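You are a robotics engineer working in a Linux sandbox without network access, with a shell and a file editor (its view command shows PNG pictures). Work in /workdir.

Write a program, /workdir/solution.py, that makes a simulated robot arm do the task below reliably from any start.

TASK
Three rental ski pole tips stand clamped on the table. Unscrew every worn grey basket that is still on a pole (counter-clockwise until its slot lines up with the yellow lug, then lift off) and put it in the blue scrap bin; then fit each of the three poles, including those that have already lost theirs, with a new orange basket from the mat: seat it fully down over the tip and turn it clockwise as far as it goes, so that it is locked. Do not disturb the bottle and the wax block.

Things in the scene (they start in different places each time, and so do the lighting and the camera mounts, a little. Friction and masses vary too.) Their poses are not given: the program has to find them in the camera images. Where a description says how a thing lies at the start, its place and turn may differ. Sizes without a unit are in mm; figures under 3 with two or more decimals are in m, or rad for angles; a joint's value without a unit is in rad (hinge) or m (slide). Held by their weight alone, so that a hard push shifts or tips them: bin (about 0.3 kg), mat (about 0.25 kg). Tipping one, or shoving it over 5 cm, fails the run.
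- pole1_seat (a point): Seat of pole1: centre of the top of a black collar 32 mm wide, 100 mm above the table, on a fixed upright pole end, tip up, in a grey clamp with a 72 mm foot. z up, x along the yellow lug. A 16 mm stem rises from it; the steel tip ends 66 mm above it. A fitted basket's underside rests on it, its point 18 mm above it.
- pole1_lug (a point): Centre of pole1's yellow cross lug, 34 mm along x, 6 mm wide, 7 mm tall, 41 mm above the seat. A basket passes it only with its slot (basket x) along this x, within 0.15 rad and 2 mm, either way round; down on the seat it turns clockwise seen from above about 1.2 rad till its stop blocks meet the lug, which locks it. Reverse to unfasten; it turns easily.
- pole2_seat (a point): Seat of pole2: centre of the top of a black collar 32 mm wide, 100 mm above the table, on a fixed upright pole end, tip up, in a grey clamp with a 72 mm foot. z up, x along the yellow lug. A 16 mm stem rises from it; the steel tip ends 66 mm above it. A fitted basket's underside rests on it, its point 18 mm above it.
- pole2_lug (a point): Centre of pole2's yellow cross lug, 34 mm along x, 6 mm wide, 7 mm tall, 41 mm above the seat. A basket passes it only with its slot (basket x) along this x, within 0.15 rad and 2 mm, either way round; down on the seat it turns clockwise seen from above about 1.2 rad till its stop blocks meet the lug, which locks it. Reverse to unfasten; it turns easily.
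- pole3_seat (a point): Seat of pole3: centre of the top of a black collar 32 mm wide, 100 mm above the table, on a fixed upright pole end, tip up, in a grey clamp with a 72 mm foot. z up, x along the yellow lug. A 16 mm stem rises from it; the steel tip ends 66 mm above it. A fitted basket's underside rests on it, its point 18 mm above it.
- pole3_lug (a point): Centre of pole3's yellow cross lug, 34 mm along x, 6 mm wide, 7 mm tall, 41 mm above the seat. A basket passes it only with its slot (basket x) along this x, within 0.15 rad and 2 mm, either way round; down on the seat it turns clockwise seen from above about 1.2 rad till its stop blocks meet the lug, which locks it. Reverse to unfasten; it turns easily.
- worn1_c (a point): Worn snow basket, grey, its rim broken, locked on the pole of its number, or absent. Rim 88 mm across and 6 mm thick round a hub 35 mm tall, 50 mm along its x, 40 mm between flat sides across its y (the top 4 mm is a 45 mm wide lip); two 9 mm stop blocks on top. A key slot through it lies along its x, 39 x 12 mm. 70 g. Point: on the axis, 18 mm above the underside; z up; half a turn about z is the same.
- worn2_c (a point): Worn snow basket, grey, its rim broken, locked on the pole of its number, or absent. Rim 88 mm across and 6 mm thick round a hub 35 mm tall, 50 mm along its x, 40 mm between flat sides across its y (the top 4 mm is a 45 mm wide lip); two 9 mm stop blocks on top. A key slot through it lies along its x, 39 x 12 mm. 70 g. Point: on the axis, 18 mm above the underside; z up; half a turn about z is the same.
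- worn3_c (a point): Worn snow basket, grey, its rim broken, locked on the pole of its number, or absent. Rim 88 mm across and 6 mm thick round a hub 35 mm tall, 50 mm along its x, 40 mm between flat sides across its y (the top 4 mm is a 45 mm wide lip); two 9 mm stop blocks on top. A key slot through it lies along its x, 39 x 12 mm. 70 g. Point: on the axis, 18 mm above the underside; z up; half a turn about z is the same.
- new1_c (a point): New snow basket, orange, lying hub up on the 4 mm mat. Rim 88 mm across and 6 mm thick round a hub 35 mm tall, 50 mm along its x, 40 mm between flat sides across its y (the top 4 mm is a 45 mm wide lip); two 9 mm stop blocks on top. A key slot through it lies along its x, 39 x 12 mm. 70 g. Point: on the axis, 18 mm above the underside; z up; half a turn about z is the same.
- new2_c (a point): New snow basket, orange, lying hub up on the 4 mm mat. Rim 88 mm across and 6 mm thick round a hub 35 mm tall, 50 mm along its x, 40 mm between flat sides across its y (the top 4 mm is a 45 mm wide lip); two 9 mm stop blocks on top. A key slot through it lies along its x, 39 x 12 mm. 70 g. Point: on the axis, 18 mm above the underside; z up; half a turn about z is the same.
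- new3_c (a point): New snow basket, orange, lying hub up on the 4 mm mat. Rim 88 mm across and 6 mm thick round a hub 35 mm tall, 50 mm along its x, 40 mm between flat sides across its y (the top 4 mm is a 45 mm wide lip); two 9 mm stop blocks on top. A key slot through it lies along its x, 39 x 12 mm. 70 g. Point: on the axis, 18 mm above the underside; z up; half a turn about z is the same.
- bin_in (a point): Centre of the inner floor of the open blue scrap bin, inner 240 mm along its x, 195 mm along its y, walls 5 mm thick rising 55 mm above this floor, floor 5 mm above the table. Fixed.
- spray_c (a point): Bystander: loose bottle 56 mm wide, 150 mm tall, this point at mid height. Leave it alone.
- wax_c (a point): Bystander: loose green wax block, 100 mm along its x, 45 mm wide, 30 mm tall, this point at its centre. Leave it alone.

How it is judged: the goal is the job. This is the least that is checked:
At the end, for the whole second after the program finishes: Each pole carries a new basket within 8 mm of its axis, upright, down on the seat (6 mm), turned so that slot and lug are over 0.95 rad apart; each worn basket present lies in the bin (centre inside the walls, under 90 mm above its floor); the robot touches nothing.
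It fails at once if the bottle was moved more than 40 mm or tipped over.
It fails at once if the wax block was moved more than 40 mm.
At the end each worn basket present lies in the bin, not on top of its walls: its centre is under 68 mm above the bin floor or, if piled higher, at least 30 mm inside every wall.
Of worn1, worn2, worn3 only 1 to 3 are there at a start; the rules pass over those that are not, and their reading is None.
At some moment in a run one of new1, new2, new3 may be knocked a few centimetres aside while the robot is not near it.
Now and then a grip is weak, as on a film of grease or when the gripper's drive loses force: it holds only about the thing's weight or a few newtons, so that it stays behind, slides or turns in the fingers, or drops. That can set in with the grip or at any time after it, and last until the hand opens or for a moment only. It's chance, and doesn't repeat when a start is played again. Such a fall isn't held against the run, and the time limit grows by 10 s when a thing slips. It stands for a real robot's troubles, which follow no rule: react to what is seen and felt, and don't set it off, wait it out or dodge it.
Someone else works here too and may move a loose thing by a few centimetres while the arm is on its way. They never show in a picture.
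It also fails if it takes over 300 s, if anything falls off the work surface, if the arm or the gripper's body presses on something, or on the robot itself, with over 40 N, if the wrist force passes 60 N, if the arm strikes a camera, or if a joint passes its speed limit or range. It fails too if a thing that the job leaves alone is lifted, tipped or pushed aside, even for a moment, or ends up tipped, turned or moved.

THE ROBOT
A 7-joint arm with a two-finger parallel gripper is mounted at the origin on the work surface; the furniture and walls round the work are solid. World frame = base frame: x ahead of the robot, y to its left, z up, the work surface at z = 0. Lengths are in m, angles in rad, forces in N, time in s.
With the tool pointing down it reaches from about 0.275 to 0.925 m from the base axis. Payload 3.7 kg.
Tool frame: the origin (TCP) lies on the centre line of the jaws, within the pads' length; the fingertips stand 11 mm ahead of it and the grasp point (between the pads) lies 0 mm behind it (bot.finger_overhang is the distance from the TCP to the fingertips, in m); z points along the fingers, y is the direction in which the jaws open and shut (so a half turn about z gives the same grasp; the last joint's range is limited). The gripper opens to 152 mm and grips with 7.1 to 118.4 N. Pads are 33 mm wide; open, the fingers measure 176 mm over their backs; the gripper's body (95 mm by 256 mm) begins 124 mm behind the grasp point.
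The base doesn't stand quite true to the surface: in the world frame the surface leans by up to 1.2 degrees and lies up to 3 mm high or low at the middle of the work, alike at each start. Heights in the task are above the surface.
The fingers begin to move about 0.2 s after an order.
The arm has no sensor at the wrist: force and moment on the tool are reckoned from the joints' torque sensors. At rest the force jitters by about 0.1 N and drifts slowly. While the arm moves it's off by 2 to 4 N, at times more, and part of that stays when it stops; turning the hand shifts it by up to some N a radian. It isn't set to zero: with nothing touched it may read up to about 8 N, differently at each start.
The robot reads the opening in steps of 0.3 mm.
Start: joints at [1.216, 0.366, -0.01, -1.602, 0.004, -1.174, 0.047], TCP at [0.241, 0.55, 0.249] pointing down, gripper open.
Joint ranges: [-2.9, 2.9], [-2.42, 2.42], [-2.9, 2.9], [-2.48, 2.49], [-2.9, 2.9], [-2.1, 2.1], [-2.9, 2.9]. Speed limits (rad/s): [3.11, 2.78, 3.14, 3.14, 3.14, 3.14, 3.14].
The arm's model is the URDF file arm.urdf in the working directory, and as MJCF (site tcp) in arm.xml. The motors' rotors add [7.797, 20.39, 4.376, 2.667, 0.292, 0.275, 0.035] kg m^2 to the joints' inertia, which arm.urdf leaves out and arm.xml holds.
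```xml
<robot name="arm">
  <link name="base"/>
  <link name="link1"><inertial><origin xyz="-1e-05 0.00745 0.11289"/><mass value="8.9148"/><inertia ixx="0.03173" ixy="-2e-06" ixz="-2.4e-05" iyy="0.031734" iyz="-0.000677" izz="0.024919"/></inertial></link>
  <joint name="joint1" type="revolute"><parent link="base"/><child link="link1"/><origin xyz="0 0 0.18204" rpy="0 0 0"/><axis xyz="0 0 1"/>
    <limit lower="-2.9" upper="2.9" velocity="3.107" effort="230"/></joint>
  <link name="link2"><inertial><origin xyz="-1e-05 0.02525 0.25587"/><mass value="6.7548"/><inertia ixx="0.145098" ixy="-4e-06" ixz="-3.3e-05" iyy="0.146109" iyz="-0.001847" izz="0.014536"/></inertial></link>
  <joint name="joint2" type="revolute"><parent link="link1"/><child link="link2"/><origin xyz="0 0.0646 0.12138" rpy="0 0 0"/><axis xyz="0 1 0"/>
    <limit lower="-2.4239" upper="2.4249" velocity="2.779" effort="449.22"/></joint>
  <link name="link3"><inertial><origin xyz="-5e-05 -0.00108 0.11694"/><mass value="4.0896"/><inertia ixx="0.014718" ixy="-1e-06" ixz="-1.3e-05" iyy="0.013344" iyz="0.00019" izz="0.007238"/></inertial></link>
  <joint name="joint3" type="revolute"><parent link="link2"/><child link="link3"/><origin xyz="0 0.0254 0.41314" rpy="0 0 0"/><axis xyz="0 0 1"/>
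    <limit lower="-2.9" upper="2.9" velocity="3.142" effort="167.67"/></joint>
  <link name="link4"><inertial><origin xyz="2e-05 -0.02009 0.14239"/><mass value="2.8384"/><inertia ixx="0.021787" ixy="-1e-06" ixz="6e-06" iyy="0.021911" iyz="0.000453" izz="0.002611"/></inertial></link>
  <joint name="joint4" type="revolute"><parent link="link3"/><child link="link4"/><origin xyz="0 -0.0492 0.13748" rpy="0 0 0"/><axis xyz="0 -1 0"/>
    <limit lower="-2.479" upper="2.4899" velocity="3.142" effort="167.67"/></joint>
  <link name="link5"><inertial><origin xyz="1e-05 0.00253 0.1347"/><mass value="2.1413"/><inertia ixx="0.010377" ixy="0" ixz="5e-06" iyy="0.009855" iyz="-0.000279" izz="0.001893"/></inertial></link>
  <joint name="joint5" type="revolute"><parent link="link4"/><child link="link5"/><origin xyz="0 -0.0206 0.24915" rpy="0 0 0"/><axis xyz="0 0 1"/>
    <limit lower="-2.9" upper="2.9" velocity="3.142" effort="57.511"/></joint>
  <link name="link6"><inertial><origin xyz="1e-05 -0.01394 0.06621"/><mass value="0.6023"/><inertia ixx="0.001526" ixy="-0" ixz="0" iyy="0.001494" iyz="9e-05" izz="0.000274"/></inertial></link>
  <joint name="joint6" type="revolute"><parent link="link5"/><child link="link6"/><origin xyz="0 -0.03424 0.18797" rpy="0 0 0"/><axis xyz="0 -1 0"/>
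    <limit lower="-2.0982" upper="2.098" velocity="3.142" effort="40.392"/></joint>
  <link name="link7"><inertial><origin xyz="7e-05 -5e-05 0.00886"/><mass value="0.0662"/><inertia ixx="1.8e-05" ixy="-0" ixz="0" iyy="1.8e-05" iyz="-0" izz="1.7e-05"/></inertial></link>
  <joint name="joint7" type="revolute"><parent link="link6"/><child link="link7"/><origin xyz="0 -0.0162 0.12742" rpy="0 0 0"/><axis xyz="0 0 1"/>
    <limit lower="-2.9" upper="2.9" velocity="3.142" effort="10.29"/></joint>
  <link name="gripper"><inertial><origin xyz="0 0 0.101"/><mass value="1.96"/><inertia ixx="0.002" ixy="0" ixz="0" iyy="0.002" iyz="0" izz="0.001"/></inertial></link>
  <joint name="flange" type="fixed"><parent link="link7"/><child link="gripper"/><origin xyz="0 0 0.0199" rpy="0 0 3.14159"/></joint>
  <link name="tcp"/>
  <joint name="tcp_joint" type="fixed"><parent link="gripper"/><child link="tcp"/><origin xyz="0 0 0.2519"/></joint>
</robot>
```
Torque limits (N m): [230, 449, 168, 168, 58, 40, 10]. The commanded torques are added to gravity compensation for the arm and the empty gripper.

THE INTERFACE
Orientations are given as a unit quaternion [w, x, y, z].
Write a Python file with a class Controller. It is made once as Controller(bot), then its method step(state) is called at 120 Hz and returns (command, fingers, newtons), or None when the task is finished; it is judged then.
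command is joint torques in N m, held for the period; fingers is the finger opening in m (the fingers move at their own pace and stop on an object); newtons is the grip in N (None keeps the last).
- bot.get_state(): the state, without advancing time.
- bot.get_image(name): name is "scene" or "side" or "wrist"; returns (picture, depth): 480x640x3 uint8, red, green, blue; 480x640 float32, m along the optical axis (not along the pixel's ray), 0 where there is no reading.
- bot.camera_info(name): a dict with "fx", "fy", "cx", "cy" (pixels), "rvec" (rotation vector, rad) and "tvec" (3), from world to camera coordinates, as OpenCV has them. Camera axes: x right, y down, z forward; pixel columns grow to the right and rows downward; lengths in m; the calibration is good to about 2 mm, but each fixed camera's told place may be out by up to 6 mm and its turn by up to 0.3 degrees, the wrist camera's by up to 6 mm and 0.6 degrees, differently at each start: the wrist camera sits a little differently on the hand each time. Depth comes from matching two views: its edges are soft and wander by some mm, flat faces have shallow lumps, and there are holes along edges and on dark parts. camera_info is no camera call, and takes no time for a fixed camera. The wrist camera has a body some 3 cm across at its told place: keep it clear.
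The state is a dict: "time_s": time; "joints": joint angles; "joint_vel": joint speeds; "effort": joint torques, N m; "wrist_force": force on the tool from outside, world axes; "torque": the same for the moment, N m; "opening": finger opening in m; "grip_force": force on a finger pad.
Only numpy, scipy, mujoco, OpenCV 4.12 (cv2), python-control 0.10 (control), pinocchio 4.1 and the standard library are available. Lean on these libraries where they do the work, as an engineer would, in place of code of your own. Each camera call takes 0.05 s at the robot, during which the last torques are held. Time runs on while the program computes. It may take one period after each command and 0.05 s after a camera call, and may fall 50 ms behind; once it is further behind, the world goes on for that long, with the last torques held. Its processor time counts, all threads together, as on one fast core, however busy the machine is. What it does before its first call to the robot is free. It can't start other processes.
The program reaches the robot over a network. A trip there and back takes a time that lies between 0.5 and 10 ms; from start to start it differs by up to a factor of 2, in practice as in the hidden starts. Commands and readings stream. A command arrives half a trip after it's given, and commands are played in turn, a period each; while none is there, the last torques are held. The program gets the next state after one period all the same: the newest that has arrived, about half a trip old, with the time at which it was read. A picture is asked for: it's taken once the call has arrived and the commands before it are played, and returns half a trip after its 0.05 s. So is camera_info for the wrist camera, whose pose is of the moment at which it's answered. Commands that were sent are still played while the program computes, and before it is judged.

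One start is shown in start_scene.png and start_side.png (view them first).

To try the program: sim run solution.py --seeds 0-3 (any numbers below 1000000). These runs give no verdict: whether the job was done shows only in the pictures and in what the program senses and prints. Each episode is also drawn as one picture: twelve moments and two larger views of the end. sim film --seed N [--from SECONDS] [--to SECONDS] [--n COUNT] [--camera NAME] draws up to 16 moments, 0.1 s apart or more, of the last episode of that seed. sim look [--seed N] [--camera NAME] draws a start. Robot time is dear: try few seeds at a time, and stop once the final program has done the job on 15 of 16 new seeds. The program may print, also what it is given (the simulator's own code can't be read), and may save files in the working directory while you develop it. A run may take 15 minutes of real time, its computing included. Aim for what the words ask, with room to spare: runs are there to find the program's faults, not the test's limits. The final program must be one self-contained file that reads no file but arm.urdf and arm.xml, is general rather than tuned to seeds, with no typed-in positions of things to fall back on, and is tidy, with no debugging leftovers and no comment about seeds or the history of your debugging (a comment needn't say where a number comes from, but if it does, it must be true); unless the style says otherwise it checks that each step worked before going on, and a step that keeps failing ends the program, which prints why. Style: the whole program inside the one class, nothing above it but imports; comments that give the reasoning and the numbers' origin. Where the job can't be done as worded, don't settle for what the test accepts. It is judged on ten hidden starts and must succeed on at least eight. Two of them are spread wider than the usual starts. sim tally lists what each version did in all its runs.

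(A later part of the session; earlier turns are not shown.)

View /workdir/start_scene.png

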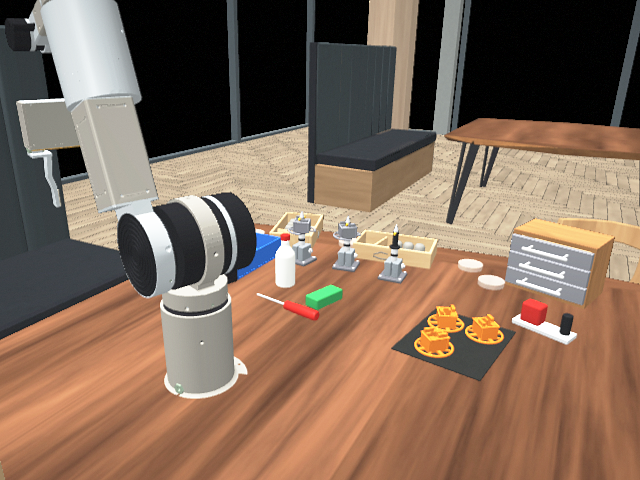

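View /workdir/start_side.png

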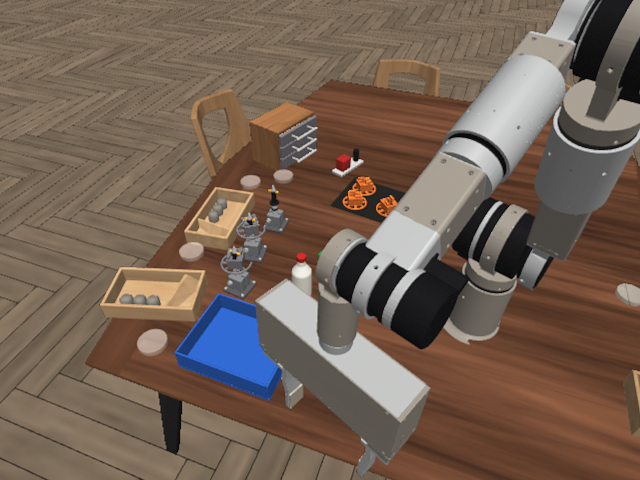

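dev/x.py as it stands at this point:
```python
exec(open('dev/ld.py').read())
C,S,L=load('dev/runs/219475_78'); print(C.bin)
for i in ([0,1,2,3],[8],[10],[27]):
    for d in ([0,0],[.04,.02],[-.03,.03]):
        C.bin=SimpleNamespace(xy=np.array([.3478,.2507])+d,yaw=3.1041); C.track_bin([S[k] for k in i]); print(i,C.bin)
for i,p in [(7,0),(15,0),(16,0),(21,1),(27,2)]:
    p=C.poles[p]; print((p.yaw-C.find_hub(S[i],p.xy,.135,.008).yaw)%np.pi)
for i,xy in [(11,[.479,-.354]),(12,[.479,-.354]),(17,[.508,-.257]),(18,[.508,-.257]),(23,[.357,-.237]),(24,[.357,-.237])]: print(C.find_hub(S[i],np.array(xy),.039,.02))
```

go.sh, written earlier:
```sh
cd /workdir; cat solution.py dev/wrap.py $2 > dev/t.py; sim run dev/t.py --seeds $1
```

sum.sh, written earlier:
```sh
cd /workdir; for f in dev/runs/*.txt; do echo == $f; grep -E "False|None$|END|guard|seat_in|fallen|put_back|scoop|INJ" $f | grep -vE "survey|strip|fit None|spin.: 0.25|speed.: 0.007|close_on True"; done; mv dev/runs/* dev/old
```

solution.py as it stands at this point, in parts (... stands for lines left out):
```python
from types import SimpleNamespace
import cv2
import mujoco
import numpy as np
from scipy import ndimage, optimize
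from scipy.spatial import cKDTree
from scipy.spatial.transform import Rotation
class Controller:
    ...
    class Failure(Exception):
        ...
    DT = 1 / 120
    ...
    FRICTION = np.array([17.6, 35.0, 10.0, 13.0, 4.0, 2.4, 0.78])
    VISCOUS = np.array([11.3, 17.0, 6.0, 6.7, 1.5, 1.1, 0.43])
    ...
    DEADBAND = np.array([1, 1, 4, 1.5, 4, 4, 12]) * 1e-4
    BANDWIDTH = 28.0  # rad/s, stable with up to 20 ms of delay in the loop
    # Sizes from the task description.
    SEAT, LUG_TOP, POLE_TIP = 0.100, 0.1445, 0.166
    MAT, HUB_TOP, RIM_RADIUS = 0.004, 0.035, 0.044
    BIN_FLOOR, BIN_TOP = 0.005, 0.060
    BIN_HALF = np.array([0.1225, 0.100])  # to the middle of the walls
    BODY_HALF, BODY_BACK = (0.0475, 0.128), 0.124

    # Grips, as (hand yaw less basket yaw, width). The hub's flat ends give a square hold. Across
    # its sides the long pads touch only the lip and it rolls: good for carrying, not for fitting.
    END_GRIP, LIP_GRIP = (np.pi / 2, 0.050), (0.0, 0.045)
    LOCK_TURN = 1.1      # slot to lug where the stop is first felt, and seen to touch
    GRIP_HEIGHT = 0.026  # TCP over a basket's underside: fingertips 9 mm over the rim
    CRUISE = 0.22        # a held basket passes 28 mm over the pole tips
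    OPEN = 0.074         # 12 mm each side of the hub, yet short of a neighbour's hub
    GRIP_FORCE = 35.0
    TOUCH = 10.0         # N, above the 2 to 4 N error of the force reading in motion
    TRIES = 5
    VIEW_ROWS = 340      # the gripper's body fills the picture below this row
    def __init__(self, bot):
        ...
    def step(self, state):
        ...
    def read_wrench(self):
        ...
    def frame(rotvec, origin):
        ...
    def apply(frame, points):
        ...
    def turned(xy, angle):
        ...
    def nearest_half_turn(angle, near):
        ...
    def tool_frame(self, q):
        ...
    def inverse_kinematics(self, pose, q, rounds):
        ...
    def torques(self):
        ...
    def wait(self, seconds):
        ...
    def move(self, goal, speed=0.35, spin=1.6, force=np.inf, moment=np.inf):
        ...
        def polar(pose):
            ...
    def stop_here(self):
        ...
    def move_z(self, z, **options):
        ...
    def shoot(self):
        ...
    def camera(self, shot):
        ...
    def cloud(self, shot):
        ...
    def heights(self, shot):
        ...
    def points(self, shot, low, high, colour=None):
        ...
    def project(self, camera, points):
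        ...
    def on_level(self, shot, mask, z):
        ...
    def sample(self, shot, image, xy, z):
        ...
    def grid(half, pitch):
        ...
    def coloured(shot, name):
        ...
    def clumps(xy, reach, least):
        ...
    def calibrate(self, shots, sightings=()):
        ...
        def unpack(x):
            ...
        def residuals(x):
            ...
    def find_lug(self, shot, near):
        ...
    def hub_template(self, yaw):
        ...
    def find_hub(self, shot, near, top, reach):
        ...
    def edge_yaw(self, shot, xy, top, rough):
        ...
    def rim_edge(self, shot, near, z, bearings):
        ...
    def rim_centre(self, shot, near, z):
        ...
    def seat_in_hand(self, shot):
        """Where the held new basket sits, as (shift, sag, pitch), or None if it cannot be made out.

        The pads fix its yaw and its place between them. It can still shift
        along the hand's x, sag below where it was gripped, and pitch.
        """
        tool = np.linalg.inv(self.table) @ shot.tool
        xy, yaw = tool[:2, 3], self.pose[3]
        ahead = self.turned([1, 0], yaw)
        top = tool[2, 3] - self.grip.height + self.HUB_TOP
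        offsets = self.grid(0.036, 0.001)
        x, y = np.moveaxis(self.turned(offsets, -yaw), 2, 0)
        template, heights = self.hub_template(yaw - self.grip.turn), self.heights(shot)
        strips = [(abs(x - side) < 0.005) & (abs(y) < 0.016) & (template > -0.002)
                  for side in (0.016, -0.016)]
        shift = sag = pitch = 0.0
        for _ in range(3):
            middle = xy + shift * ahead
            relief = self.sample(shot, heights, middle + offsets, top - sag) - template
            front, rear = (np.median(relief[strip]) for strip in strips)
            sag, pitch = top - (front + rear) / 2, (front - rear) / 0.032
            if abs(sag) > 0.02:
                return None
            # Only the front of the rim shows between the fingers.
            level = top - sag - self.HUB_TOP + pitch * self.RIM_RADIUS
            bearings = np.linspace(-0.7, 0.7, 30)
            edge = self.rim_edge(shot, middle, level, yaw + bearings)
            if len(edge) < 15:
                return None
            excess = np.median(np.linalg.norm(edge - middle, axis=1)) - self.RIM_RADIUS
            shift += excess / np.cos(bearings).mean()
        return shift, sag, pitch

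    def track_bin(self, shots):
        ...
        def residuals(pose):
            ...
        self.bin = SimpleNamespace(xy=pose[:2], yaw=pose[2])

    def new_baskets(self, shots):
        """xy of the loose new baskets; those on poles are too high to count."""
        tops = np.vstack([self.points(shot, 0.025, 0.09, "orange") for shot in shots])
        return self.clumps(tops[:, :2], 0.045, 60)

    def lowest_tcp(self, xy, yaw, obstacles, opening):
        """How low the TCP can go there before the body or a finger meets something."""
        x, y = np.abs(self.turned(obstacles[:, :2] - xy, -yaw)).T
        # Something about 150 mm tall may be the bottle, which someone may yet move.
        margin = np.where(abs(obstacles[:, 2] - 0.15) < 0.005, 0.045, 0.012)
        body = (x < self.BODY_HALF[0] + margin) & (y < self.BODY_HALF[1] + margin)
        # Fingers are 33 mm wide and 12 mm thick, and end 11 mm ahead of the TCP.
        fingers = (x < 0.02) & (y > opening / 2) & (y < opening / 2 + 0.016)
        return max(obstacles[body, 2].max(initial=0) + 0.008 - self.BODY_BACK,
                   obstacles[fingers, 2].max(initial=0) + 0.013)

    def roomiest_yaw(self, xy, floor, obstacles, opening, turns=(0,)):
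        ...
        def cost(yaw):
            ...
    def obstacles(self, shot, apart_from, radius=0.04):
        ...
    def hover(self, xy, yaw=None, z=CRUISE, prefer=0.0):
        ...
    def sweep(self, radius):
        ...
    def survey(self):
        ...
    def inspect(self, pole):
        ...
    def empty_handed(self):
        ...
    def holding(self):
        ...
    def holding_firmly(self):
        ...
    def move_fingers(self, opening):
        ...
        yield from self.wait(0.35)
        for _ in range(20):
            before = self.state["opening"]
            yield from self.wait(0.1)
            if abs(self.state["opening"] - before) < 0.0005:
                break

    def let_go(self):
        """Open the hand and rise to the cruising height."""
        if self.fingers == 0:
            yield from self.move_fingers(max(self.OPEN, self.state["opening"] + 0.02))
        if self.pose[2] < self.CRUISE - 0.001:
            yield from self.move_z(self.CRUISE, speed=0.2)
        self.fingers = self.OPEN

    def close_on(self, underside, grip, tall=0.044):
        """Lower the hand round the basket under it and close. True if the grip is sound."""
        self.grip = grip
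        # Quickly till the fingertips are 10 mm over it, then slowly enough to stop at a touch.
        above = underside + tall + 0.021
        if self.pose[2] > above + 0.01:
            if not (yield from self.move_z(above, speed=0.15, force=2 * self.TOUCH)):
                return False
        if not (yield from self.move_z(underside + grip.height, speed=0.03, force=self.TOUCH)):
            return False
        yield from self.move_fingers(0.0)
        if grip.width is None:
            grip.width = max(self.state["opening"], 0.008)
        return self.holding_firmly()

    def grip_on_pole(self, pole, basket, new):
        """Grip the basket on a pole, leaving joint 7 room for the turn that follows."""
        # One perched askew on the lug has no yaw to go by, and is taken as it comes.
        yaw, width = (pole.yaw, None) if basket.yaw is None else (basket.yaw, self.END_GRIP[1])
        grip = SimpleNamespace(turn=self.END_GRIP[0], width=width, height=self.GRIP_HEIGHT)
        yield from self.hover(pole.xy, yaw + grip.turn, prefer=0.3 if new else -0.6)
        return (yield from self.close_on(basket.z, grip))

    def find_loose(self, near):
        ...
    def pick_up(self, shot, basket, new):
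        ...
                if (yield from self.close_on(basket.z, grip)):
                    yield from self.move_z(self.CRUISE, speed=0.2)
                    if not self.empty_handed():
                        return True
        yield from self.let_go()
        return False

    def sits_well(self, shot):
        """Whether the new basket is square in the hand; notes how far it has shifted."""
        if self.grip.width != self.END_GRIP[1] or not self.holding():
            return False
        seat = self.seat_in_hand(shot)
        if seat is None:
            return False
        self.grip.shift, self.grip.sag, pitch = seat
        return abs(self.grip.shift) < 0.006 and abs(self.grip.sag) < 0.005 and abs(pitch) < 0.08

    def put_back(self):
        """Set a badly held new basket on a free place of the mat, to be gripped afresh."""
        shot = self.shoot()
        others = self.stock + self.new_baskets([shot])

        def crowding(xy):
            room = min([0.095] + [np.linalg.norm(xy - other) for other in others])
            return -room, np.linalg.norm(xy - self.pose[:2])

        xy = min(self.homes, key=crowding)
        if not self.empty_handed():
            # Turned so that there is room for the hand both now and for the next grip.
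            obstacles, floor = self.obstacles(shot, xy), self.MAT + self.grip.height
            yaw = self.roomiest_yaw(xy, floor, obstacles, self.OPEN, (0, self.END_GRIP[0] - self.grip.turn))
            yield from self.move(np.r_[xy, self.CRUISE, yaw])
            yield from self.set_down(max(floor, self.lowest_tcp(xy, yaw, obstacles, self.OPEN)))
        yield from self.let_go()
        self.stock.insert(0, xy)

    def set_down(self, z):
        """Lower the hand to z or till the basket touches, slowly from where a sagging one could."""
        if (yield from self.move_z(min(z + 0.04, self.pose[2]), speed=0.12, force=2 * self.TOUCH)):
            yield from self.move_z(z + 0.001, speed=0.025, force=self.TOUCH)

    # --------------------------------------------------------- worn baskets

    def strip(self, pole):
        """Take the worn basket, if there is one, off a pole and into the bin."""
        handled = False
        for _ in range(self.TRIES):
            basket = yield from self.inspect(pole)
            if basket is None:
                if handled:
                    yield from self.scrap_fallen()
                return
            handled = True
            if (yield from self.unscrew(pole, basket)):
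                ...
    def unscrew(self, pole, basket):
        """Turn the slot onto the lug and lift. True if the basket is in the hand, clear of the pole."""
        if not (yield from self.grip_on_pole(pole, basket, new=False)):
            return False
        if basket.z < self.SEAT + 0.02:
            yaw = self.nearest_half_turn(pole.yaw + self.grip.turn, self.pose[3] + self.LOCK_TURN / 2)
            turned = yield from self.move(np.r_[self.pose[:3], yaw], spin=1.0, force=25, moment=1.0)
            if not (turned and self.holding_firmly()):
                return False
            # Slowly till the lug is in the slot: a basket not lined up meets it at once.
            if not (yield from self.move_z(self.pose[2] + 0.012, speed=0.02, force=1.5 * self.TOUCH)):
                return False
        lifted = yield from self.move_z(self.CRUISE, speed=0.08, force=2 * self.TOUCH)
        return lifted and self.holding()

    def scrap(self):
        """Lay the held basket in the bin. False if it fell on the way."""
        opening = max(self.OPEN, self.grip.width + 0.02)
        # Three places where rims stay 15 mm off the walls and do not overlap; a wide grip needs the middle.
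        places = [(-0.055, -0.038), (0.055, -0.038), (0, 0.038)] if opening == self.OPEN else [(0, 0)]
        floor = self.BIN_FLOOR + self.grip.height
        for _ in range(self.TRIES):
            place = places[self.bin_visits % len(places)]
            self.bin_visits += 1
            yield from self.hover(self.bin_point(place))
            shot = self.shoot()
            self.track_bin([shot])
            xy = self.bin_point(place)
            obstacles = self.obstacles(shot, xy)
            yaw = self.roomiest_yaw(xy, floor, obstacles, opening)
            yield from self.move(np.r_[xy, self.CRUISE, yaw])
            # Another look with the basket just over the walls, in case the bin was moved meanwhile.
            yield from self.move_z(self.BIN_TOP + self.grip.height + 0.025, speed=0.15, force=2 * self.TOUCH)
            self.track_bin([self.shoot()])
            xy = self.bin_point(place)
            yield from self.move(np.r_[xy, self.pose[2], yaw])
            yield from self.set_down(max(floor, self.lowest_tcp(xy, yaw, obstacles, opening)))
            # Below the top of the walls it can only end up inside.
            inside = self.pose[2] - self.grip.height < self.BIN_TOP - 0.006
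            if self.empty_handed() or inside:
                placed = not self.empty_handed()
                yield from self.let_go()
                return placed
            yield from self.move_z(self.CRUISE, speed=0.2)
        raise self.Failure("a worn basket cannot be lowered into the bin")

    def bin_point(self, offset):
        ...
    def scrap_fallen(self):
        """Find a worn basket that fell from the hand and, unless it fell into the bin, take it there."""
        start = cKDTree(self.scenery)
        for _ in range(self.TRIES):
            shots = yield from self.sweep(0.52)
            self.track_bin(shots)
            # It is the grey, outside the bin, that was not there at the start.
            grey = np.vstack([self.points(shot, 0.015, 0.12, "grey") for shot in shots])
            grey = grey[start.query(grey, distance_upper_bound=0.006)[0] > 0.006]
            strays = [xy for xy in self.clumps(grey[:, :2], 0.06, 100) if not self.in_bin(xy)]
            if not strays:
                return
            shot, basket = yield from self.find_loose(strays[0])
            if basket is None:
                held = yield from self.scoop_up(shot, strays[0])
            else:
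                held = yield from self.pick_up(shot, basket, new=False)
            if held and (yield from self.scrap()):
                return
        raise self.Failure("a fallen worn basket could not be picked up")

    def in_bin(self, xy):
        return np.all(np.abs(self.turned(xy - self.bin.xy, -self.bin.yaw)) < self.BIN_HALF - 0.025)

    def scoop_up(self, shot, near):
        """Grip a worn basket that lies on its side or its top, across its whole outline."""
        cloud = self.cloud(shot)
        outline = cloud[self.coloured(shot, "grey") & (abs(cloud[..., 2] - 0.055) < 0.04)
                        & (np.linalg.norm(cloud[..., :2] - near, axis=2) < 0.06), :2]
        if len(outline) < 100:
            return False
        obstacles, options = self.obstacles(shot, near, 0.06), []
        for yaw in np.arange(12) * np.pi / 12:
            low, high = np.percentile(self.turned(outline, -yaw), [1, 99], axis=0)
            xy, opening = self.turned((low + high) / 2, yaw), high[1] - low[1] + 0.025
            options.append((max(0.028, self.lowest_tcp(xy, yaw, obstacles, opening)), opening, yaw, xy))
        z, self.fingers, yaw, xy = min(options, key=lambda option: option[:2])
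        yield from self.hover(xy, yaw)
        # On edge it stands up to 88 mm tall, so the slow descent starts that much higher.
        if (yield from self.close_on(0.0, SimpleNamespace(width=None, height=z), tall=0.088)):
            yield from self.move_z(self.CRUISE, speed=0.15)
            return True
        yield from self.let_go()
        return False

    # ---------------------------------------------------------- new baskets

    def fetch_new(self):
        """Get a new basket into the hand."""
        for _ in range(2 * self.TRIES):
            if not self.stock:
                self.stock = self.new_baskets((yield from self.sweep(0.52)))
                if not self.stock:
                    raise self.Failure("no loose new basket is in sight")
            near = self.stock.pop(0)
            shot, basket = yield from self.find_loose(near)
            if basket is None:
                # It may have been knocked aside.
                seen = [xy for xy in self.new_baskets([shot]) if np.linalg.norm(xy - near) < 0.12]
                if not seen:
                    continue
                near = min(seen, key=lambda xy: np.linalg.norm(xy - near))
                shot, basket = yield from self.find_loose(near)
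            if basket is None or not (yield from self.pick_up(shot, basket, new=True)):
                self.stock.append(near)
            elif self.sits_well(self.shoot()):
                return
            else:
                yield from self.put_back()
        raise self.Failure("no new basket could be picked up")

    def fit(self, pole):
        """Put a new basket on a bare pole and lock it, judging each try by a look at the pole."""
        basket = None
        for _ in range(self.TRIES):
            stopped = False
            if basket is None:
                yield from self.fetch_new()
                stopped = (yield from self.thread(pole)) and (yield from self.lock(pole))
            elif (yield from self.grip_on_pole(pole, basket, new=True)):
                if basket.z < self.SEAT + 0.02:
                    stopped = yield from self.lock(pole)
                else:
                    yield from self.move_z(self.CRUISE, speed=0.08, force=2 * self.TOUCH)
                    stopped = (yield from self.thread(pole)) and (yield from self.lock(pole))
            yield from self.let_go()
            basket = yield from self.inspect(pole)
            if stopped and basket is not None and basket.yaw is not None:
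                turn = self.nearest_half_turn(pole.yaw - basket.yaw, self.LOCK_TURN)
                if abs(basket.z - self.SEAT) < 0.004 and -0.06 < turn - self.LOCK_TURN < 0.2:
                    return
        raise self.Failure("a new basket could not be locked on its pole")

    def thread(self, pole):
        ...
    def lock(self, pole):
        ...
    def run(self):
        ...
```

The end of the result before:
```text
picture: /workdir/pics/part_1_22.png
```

```bash
cd /workdir; python - <<'E'
exec(open('dev/ed.py').read())
between("    # Grips, as (hand yaw","    LOCK_TURN","""    # The hub's flat ends give a square hold; across its sides the long pads would touch only
    # the lip, and it would roll. So the hand's yaw is a quarter turn from the basket's.
    ACROSS, HUB_LENGTH = np.pi / 2, 0.050
""")
rep("self.hub_template(yaw - self.grip.turn)","self.hub_template(yaw - self.ACROSS)")
between("    def grip_on_pole(","    def sits_well(",'''    def grip_on_pole(self, pole, basket, prefer):
        """Grip the basket on a pole; `prefer` leaves joint 7 room for the turn that follows."""
        # One perched askew on the lug has no yaw to go by, and is taken as it comes.
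        yaw, width = (pole.yaw, None) if basket.yaw is None else (basket.yaw, self.HUB_LENGTH)
        yield from self.hover(pole.xy, yaw + self.ACROSS, prefer=prefer)
        return (yield from self.close_on(basket.z, self.GRIP_HEIGHT, width))

    def lift(self):
        """Raise a loose basket just gripped. If it stays behind or is caught, let go and return False."""
        if (yield from self.move_z(self.CRUISE, speed=0.15, force=2 * self.TOUCH)):
            return True
        yield from self.let_go()
        return False

    def find_loose(self, near):
        """Look down on a place for an upright basket. Returns the picture, and the basket or None."""
        yield from self.hover(near)
        shot = self.shoot()
        return shot, self.find_hub(shot, near, self.MAT + self.HUB_TOP, 0.025)

    def pick_up(self, shot, basket):
        """Pick up an upright new basket seen in the shot. True if it is in the hand."""
        # Down at the table the gripper's body is as low as the pole tips and the bottle's cap.
        # A higher grip may clear them, as long as 8 mm of the hub is left between the pads.
        yaw = basket.yaw + self.ACROSS
        lowest = self.lowest_tcp(basket.xy, yaw, self.obstacles(shot, basket.xy), self.OPEN)
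        height = max(self.GRIP_HEIGHT, lowest - basket.z)
        if height > 0.038:
            return (yield from self.grab(shot, basket.xy, "orange"))

        # A last look from close by, both for precision and in case it has been moved.
        yield from self.hover(basket.xy, yaw)
        yield from self.move_z(basket.z + 0.07, speed=0.2, force=2 * self.TOUCH)
        shot = self.shoot()
        basket = self.find_hub(shot, basket.xy, basket.z + self.HUB_TOP, 0.012)
        if basket is not None:
            yaw = self.nearest_half_turn(basket.yaw + self.ACROSS, self.pose[3])
            xy = self.rim_centre(shot, basket.xy, basket.z)
            if abs(yaw - self.pose[3]) < 0.2:
                yield from self.move(np.r_[basket.xy if xy is None else xy, self.pose[2], yaw])
                if (yield from self.close_on(basket.z, height, self.HUB_LENGTH)):
                    return (yield from self.lift())
        yield from self.let_go()
        return False

    def grab(self, shot, near, colour):
        """Take hold of a basket however it lies, at whatever yaw has room: good only for carrying."""
        cloud = self.cloud(shot)
        outline = cloud[self.coloured(shot, colour) & (abs(cloud[..., 2] - 0.055) < 0.04)
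                        & (np.linalg.norm(cloud[..., :2] - near, axis=2) < 0.055)]
        outline = self.off_the_poles(outline)
        if len(outline) < 100:
            return False
        obstacles, options = self.obstacles(shot, near, 0.05), []
        for yaw in np.arange(12) * np.pi / 12:
            low, high = np.percentile(self.turned(outline[:, :2], -yaw), [1, 99], axis=0)
            xy, opening = self.turned((low + high) / 2, yaw), high[1] - low[1] + 0.02
            options.append((max(0.028, self.lowest_tcp(xy, yaw, obstacles, opening)), opening, yaw, xy))
        z, self.fingers, yaw, xy = min(options, key=lambda option: option[:2])
        yield from self.hover(xy, yaw)
        if (yield from self.close_on(0.0, z, None, tall=max(outline[:, 2].max(), z))):
            return (yield from self.lift())
        yield from self.let_go()
        return False

''')
rep("def close_on(self, underside, grip, tall=0.044):","def close_on(self, underside, height, width, tall=0.044):")
rep('''        """Lower the hand round the basket under it and close. True if the grip is sound."""
        self.grip = grip
''','''        """Lower the hand round the basket under it and close. True if the grip is sound.

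        `height` is the TCP's over the underside; a `width` of None accepts any.
        """
        self.grip = SimpleNamespace(height=height, width=width, square=width is not None)
''')
rep("underside + grip.height, speed=0.03,","underside + height, speed=0.025,")
rep("""        if grip.width is None:
            grip.width =""","""        if width is None:
            self.grip.width =""")
rep("if self.grip.width != self.END_GRIP[1] or not self.holding():","if not (self.grip.square and self.holding()):")
between("    def put_back(","    # --------------------------------------------------------- worn",'''    def put_back(self):
        """Set a badly held new basket on a free place of the mat, to be gripped afresh."""
        if self.empty_handed():
            self.stock = []  # it fell, so the table has to be searched anew
        else:
            shot = self.shoot()
            others = self.stock + self.new_baskets([shot])

            def crowding(xy):
                room = min([0.095] + [np.linalg.norm(xy - other) for other in others])
                return -room, np.linalg.norm(xy - self.pose[:2])

            xy = min(self.homes, key=crowding)
            # Turned so that there is room for the hand both now and a quarter turn round.
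            obstacles, floor = self.obstacles(shot, xy), self.MAT + self.grip.height
            yaw = self.roomiest_yaw(xy, floor, obstacles, self.release_opening(), (0, self.ACROSS))
            yield from self.move(np.r_[xy, self.CRUISE, yaw])
            yield from self.lower_to_pile()
            yield from self.set_down(floor, obstacles)
            self.stock.insert(0, xy)
        yield from self.let_go()

    def lower_to_pile(self):
        """Lower the held basket quickly to 100 mm, just over a basket standing on its edge."""
        yield from self.move_z(0.1 + self.grip.height, speed=0.15, force=2 * self.TOUCH)

    def set_down(self, floor, obstacles):
        """Lower the TCP slowly to `floor`, or as far as there is room, or till the basket touches."""
        lowest = self.lowest_tcp(self.pose[:2], self.pose[3], obstacles, self.release_opening())
        yield from self.move_z(max(floor + 0.001, lowest), speed=0.025, force=self.TOUCH)

''')
rep("    def let_go(self):","""    def release_opening(self):
        return max(self.OPEN, self.state["opening"] + 0.02)

    def let_go(self):""")
rep("""self.move_fingers(max(self.OPEN, self.state["opening"] + 0.02))""","self.move_fingers(self.release_opening())")
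rep("        opening = max(self.OPEN, self.grip.width + 0.02)\n","        opening = self.release_opening()\n")
rep("            yield from self.move_z(self.BIN_TOP + self.grip.height + 0.025, speed=0.15, force=2 * self.TOUCH)\n","            yield from self.lower_to_pile()\n")
rep("""            xy = self.bin_point(place)
            yield from self.move(np.r_[xy, self.pose[2], yaw])
            yield from self.set_down(max(floor, self.lowest_tcp(xy, yaw, obstacles, opening)))
""","""            yield from self.move(np.r_[self.bin_point(place), self.pose[2], yaw])
            yield from self.set_down(floor, obstacles)
""")
rep("# Another look with the basket just over the walls,","# Another look from just over the walls,")
between("            grey = grey[start.query","        raise self.Failure(\"a fallen worn","""            grey = self.off_the_poles(grey[start.query(grey, distance_upper_bound=0.006)[0] > 0.006])
            strays = [xy for xy in self.clumps(grey[:, :2], 0.06, 100) if not self.in_bin(xy)]
            if not strays:
                return
            yield from self.hover(strays[0])
            if (yield from self.grab(self.shoot(), strays[0], "grey")) and (yield from self.scrap()):
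                return
""")
between("    def scoop_up(","    # ---------------------------------------------------------- new","")
rep("    def lowest_tcp(",'''    def off_the_poles(self, points):
        """The points that are not of a pole or its clamp, which is as grey as a worn basket."""
        axes = cKDTree([pole.xy for pole in self.poles])
        return points[axes.query(points[:, :2])[0] > 0.042]

    def lowest_tcp(''')
rep("self.grip_on_pole(pole, basket, new=False)","self.grip_on_pole(pole, basket, prefer=-0.6)")
rep("self.grip_on_pole(pole, basket, new=True)","self.grip_on_pole(pole, basket, prefer=0.3)")
s=s.replace("self.grip.turn","self.ACROSS")
rep("self.pick_up(shot, basket, new=True)","self.pick_up(shot, basket)")
rep("""                    raise self.Failure("no loose new basket is in sight")
""","""                    raise self.Failure("no loose new basket is in sight")
                # A stray comes first: fitting the pole beside it could roof it over.
                self.stock.sort(key=lambda xy: -min(np.linalg.norm(xy - home) for home in self.homes))
""")
rep('"no new basket could be picked up"','"no new basket lies upright where it can be picked up"')
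save()
E
sed -i 's/scoop_up/grab/' dev/wrap.py; sed -i 's/scoop/grab/' dev/sum.sh; python -m pyflakes solution.py; bash dev/go.sh 20,22 dev/inj_drop.py; bash dev/sum.sh | grep -v seat_in
```

```text
seed 20: ran (193.33 s, 2.86 s of it while the program computed)
  peaks (forces smoothed over 0.04 s; joint_speed as a share of its limit): {'wrist_N': 14.29, 'joint_speed': 0.54}; upsets: ['bin was moved 26 mm at 23.8 s']
  printed:
    Stopped: no new basket lies upright where it can be picked up
    dev/runs/221480_925
seed 22: ran (153.73 s, 2.93 s of it while the program computed)
  peaks (forces smoothed over 0.04 s; joint_speed as a share of its limit): {'wrist_N': 15.32, 'joint_speed': 0.55}
  printed:
    Stopped: no new basket lies upright where it can be picked up
    dev/runs/221480_210
seed 20 drawn, picture: /workdir/pics/film_23_20.png
seed 22 drawn, picture: /workdir/pics/film_23_22.png
2 run
== dev/runs/221480_210.txt
24.3 #7 INJ drop [ 0.5498 -0.165   0.22   -1.229 ]
25.7 #8   guard at [ 0.4777 -0.2549  0.2199 -1.54  ] goal [ 0.4774 -0.2549  0.126  -1.5376] {'speed': 0.15, 'force': 20.0}
26.3 #9   guard at [ 0.4779 -0.2548  0.2199 -1.5397] goal [ 0.4777 -0.2548  0.032  -1.5376] {'speed': 0.025, 'force': 10.0}
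27.2 #9 scrap False
28.4 #10 inspect None
34.3 #14 scrap_fallen None
36.6 #15 inspect None
38.0 #16   find_lug None
38.9 #17 inspect None
48.3 #20 INJ drop [0.5417 0.3569 0.22   0.418 ]
51.1 #21 put_back None
51.1 #21 thread False [ 0.5686 -0.1344  0.22   -1.1697]
51.6 #22 inspect None
59.4 #27   find_hub None
59.9 #28   find_hub None
91.8 #36 INJ drop [0.4536 0.3258 0.22   1.7326]
94.2 #37 put_back None
94.2 #37 thread False [ 0.5388 -0.0128  0.22    1.0392]
94.6 #38 inspect None
102.6 #43   find_hub None
103.1 #44   find_hub None
111.2 #45 grab True
120.1 #47 put_back None
141.6 #53   find_hub None
142.2 #54   find_hub None
142.7 #55   find_hub None
143.3 #56   find_hub None
143.8 #57   find_hub None
144.4 #58   find_hub None
145.0 #59   find_hub None
145.5 #60   find_hub None
146.1 #61   find_hub None
146.7 #62   find_hub None
147.2 #63   find_hub None
147.8 #64   find_hub None
148.3 #65   find_hub None
148.9 #66   find_hub None
149.4 #67   find_hub None
150.0 #68   find_hub None
150.6 #69   find_hub None
151.1 #70   find_hub None
151.7 #71   find_hub None
152.3 #72   find_hub None
152.3 #72 END [17.7604 38.2955 10.     13.6515  4.      2.5844  0.8517]
== dev/runs/221480_925.txt
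22.4 #7 INJ drop [ 0.6679 -0.1098  0.22    1.2993]
25.4 #8   guard at [0.4439 0.4162 0.22   2.0615] goal [0.4442 0.4161 0.126  2.0618] {'speed': 0.15, 'force': 20.0}
26.0 #9   guard at [0.4438 0.4161 0.2199 2.0615] goal [0.4441 0.416  0.032  2.0618] {'speed': 0.025, 'force': 10.0}
26.8 #9 scrap False
29.2 #10 inspect None
44.4 #15 grab True
55.1 #17 scrap_fallen None
57.3 #18 inspect None
88.6 #24 INJ drop [ 0.5751 -0.2401  0.22   -0.6957]
91.0 #25 put_back None
91.0 #25 thread False [ 0.6678 -0.1104  0.22    1.2984]
91.4 #26 inspect None
108.2 #31 grab True
117.1 #33 put_back None
146.3 #41 INJ drop [ 0.5599 -0.1305  0.22   -0.0827]
148.8 #42 put_back None
148.8 #42 thread False [0.6377 0.0368 0.22   2.1522]
149.5 #43 inspect None
157.9 #48   find_hub None
158.5 #49   find_hub None
181.4 #55   find_hub None
182.0 #56   find_hub None
182.5 #57   find_hub None
183.1 #58   find_hub None
183.6 #59   find_hub None
184.2 #60   find_hub None
184.7 #61   find_hub None
185.3 #62   find_hub None
185.8 #63   find_hub None
186.4 #64   find_hub None
186.9 #65   find_hub None
187.5 #66   find_hub None
188.0 #67   find_hub None
188.6 #68   find_hub None
189.1 #69   find_hub None
189.7 #70   find_hub None
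190.2 #71   find_hub None
190.8 #72   find_hub None
191.3 #73   find_hub None
191.9 #74   find_hub None
191.9 #74 END [18.116  38.5535 10.     13.6931  4.      2.597   0.8182]
```

View /workdir/pics/film_23_20.png

View /workdir/pics/film_23_22.png

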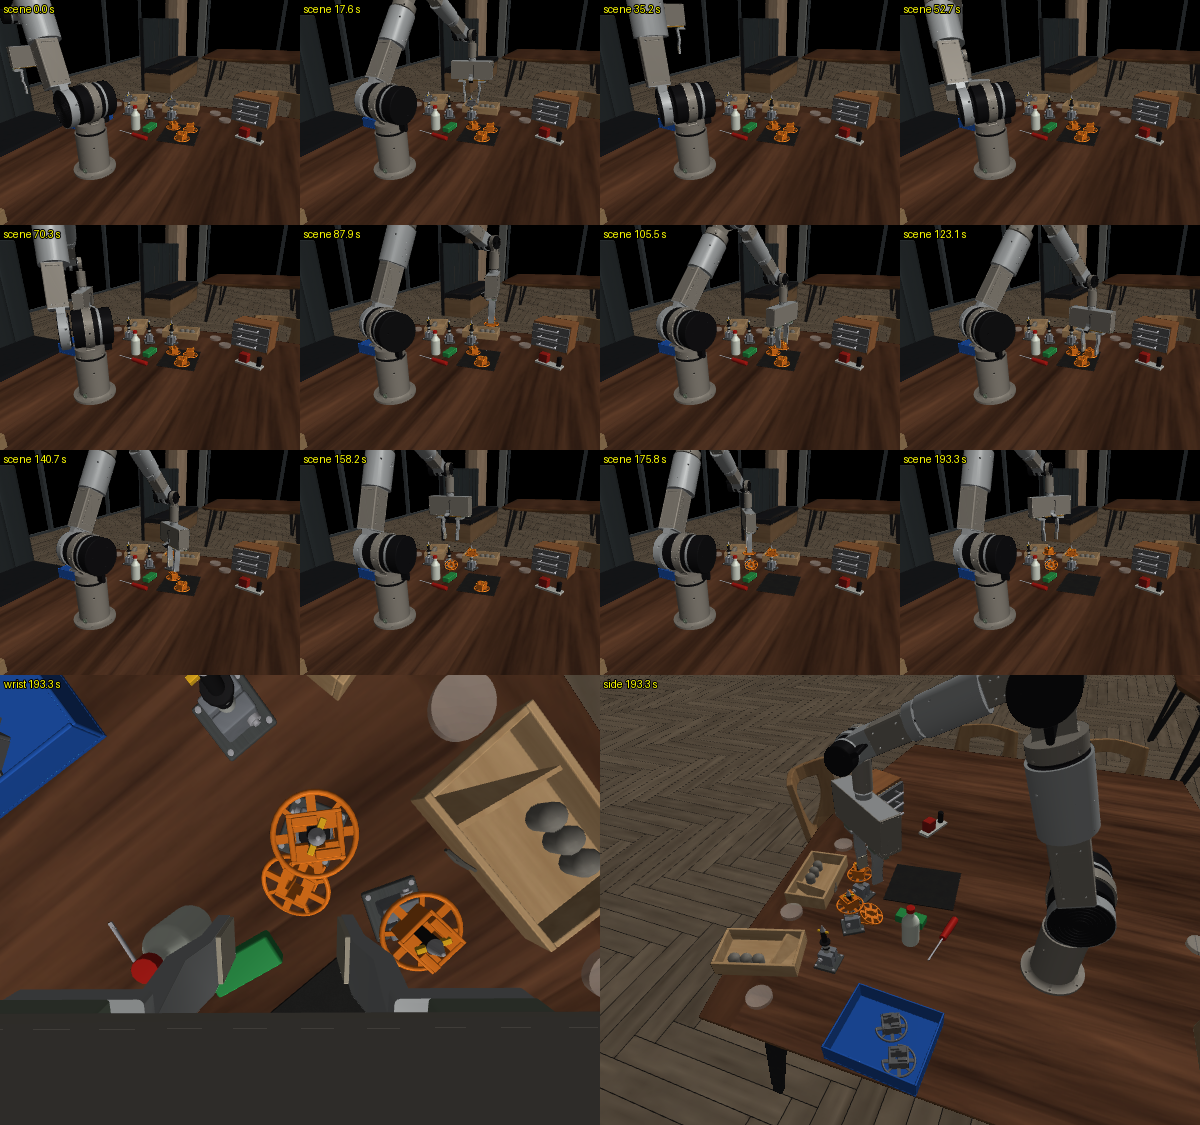

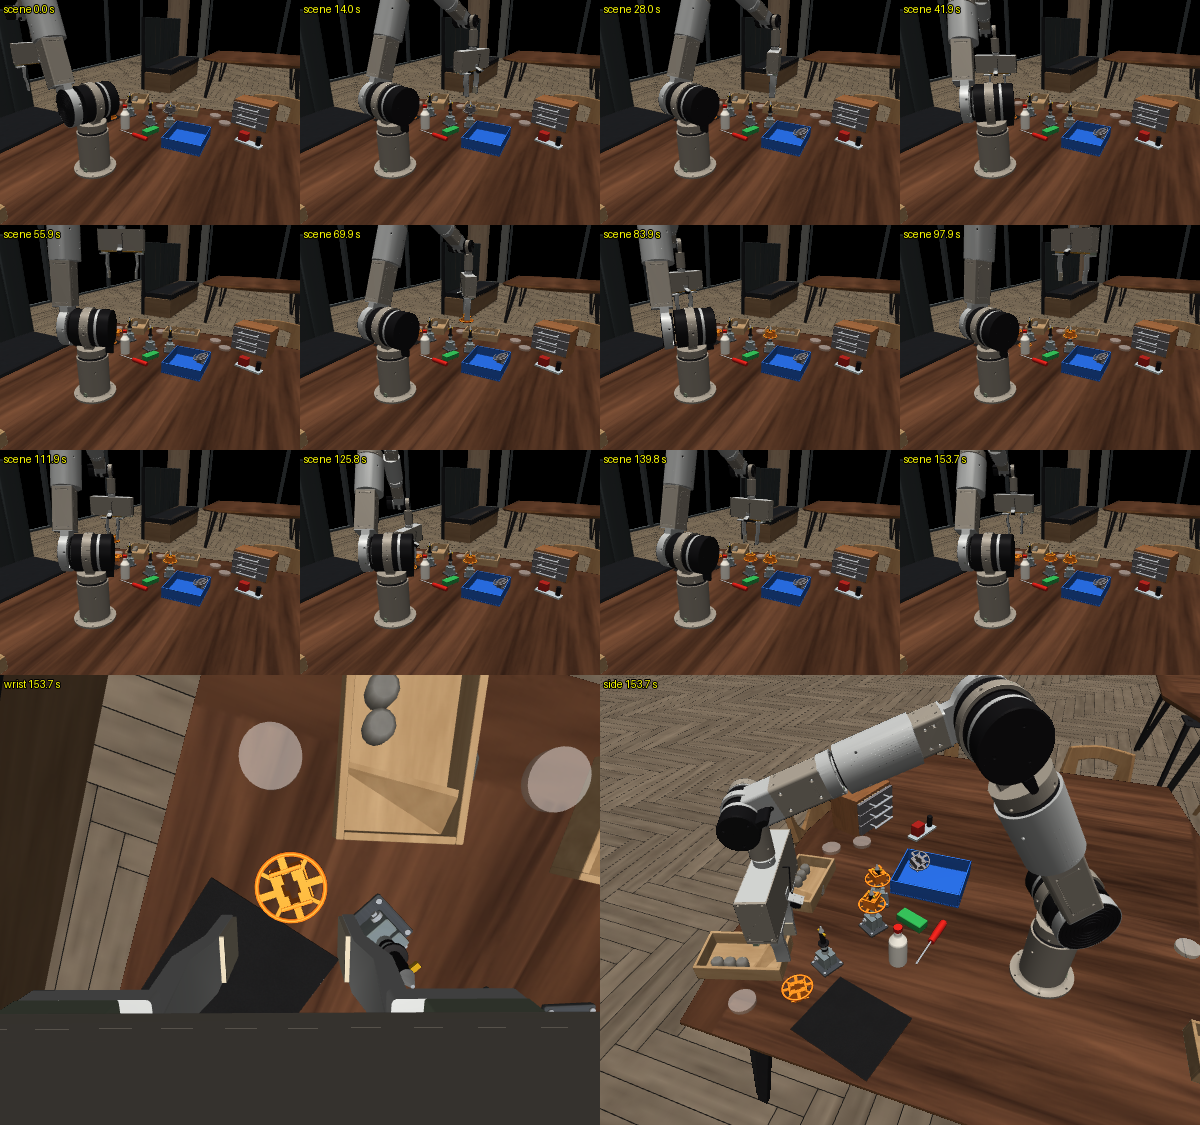

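```bash
cd /workdir; cat > dev/x.py <<'E'
exec(open('dev/ld.py').read())
C,S,L=load('dev/old/221480_210')
cv2.imwrite('dev/a.png',cv2.resize(np.hstack([S[i].rgb[170:320,240:390,::-1] for i in (15,16,17)]).astype(np.uint8),None,fx=4,fy=4,interpolation=0))
E
python dev/x.py; grep find_lug dev/old/221480_210.txt; cat solution.py | sed -n 1,110p
```

View /workdir/dev/a.png

```text
7.6 #4   find_lug ([ 0.565  -0.1321],0.4012)
9.6 #5   find_lug ([ 0.572 -0.132],0.3998)
12.8 #6   find_lug ([ 0.568  -0.1386],0.3986)
13.6 #7   find_lug ([ 0.5686 -0.1344],0.4011)
36.6 #15   find_lug ([ 0.5388 -0.0128],2.6100)
38.0 #16   find_lug None
38.9 #17   find_lug ([0.612  0.1794],2.6783)
from types import SimpleNamespace

import cv2
import mujoco
import numpy as np
from scipy import ndimage, optimize
from scipy.spatial import cKDTree
from scipy.spatial.transform import Rotation


class Controller:
    """Swaps the baskets of three ski poles, guided by the wrist camera.

    The job is one generator that yields once a control period. Places are in
    the table frame (z along the table's normal, zero on its surface). A hand
    pose is (x, y, z, yaw) of the TCP, with the fingers square to the table.
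    """

    class Failure(Exception):
        """A step that cannot be made to work; it ends the program."""

    DT = 1 / 120

    # Sliding (N m) and viscous (N m s) joint friction, fitted to the torques of
    # free moves; joints 3 and 5 hardly move, so theirs are rough.
    FRICTION = np.array([17.6, 35.0, 10.0, 13.0, 4.0, 2.4, 0.78])
    VISCOUS = np.array([11.3, 17.0, 6.0, 6.7, 1.5, 1.1, 0.43])
    # Joint errors (rad) not worth a stick-slip jump: 0.2 mm or less at the TCP.
    DEADBAND = np.array([1, 1, 4, 1.5, 4, 4, 12]) * 1e-4
    BANDWIDTH = 28.0  # rad/s, stable with up to 20 ms of delay in the loop

    # Sizes from the task description.
    SEAT, LUG_TOP, POLE_TIP = 0.100, 0.1445, 0.166
    MAT, HUB_TOP, RIM_RADIUS = 0.004, 0.035, 0.044
    BIN_FLOOR, BIN_TOP = 0.005, 0.060
    BIN_HALF = np.array([0.1225, 0.100])  # to the middle of the walls
    BODY_HALF, BODY_BACK = (0.0475, 0.128), 0.124

    # The hub's flat ends give a square hold; across its sides the long pads would touch only
    # the lip, and it would roll. So the hand's yaw is a quarter turn from the basket's.
    ACROSS, HUB_LENGTH = np.pi / 2, 0.050
    LOCK_TURN = 1.1      # slot to lug where the stop is first felt, and seen to touch
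    GRIP_HEIGHT = 0.026  # TCP over a basket's underside: fingertips 9 mm over the rim
    CRUISE = 0.22        # a held basket passes 28 mm over the pole tips
    OPEN = 0.074         # 12 mm each side of the hub, yet short of a neighbour's hub
    GRIP_FORCE = 35.0
    TOUCH = 10.0         # N, above the 2 to 4 N error of the force reading in motion
    TRIES = 5
    VIEW_ROWS = 340      # the gripper's body fills the picture below this row

    def __init__(self, bot):
        self.bot = bot
        self.model = mujoco.MjModel.from_xml_path("arm.xml")
        self.model.opt.gravity[:] = 0  # the robot compensates gravity itself
        self.data = mujoco.MjData(self.model)
        self.state = bot.get_state()

        self.q_ref = np.array(self.state["joints"])
        self.v_ref, self.a_ref = np.zeros(7), np.zeros(7)
        self.friction, self.boost = self.FRICTION.copy(), np.zeros(7)
        self.parked = True
        self.fingers = 0.152
        self.wrench = self.read_wrench()

        self.table = np.eye(4)  # table frame in the world, until it is measured
        tool = self.tool_frame(self.q_ref)
        self.pose = np.r_[tool[:3, 3], np.arctan2(tool[1, 0], tool[0, 0])]

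        info = bot.camera_info("wrist")
        self.focal = np.array([info["fx"], info["fy"]])
        self.centre = np.array([info["cx"], info["cy"]])
        self.mount = np.linalg.inv(self.frame(info["rvec"], info["tvec"]) @ tool)
        pixels = np.dstack(np.meshgrid(np.arange(640), np.arange(self.VIEW_ROWS)))
        self.rays = np.dstack([(pixels - self.centre) / self.focal,
                               np.ones(pixels.shape[:2])]).astype(np.float32)
        self.depth_scale = 1.0
        self.templates = [(yaw, self.hub_template(yaw)) for yaw in np.arange(0, np.pi, np.pi / 72)]

        self.poles = []       # each with the xy of its axis and the yaw of its lug
        self.stock = []       # xy of the loose new baskets, as last seen
        self.homes = []       # where on the mat they lay at the start
        self.bin = None       # its xy and yaw
        self.bin_visits = 0
        self.scenery = None   # the points of everything that stood on the table at the start
        self.grip = None      # how the hand holds the present basket
        self.job = self.run()

    def step(self, state):
        self.state = state
        self.wrench += 0.4 * (self.read_wrench() - self.wrench)
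        try:
            next(self.job)
        except StopIteration:
            return None
        except self.Failure as failure:
            print("Stopped:", failure)
            return None
        return self.torques(), self.fingers, self.GRIP_FORCE

    # ------------------------------------------------------------------ arm

    def read_wrench(self):
        return np.r_[self.state["wrist_force"], self.state["torque"]]

    @staticmethod
    def frame(rotvec, origin):
        matrix = np.eye(4)
        matrix[:3, :3] = cv2.Rodrigues(np.array(rotvec, float))[0]
        matrix[:3, 3] = np.ravel(origin)
        return matrix
```

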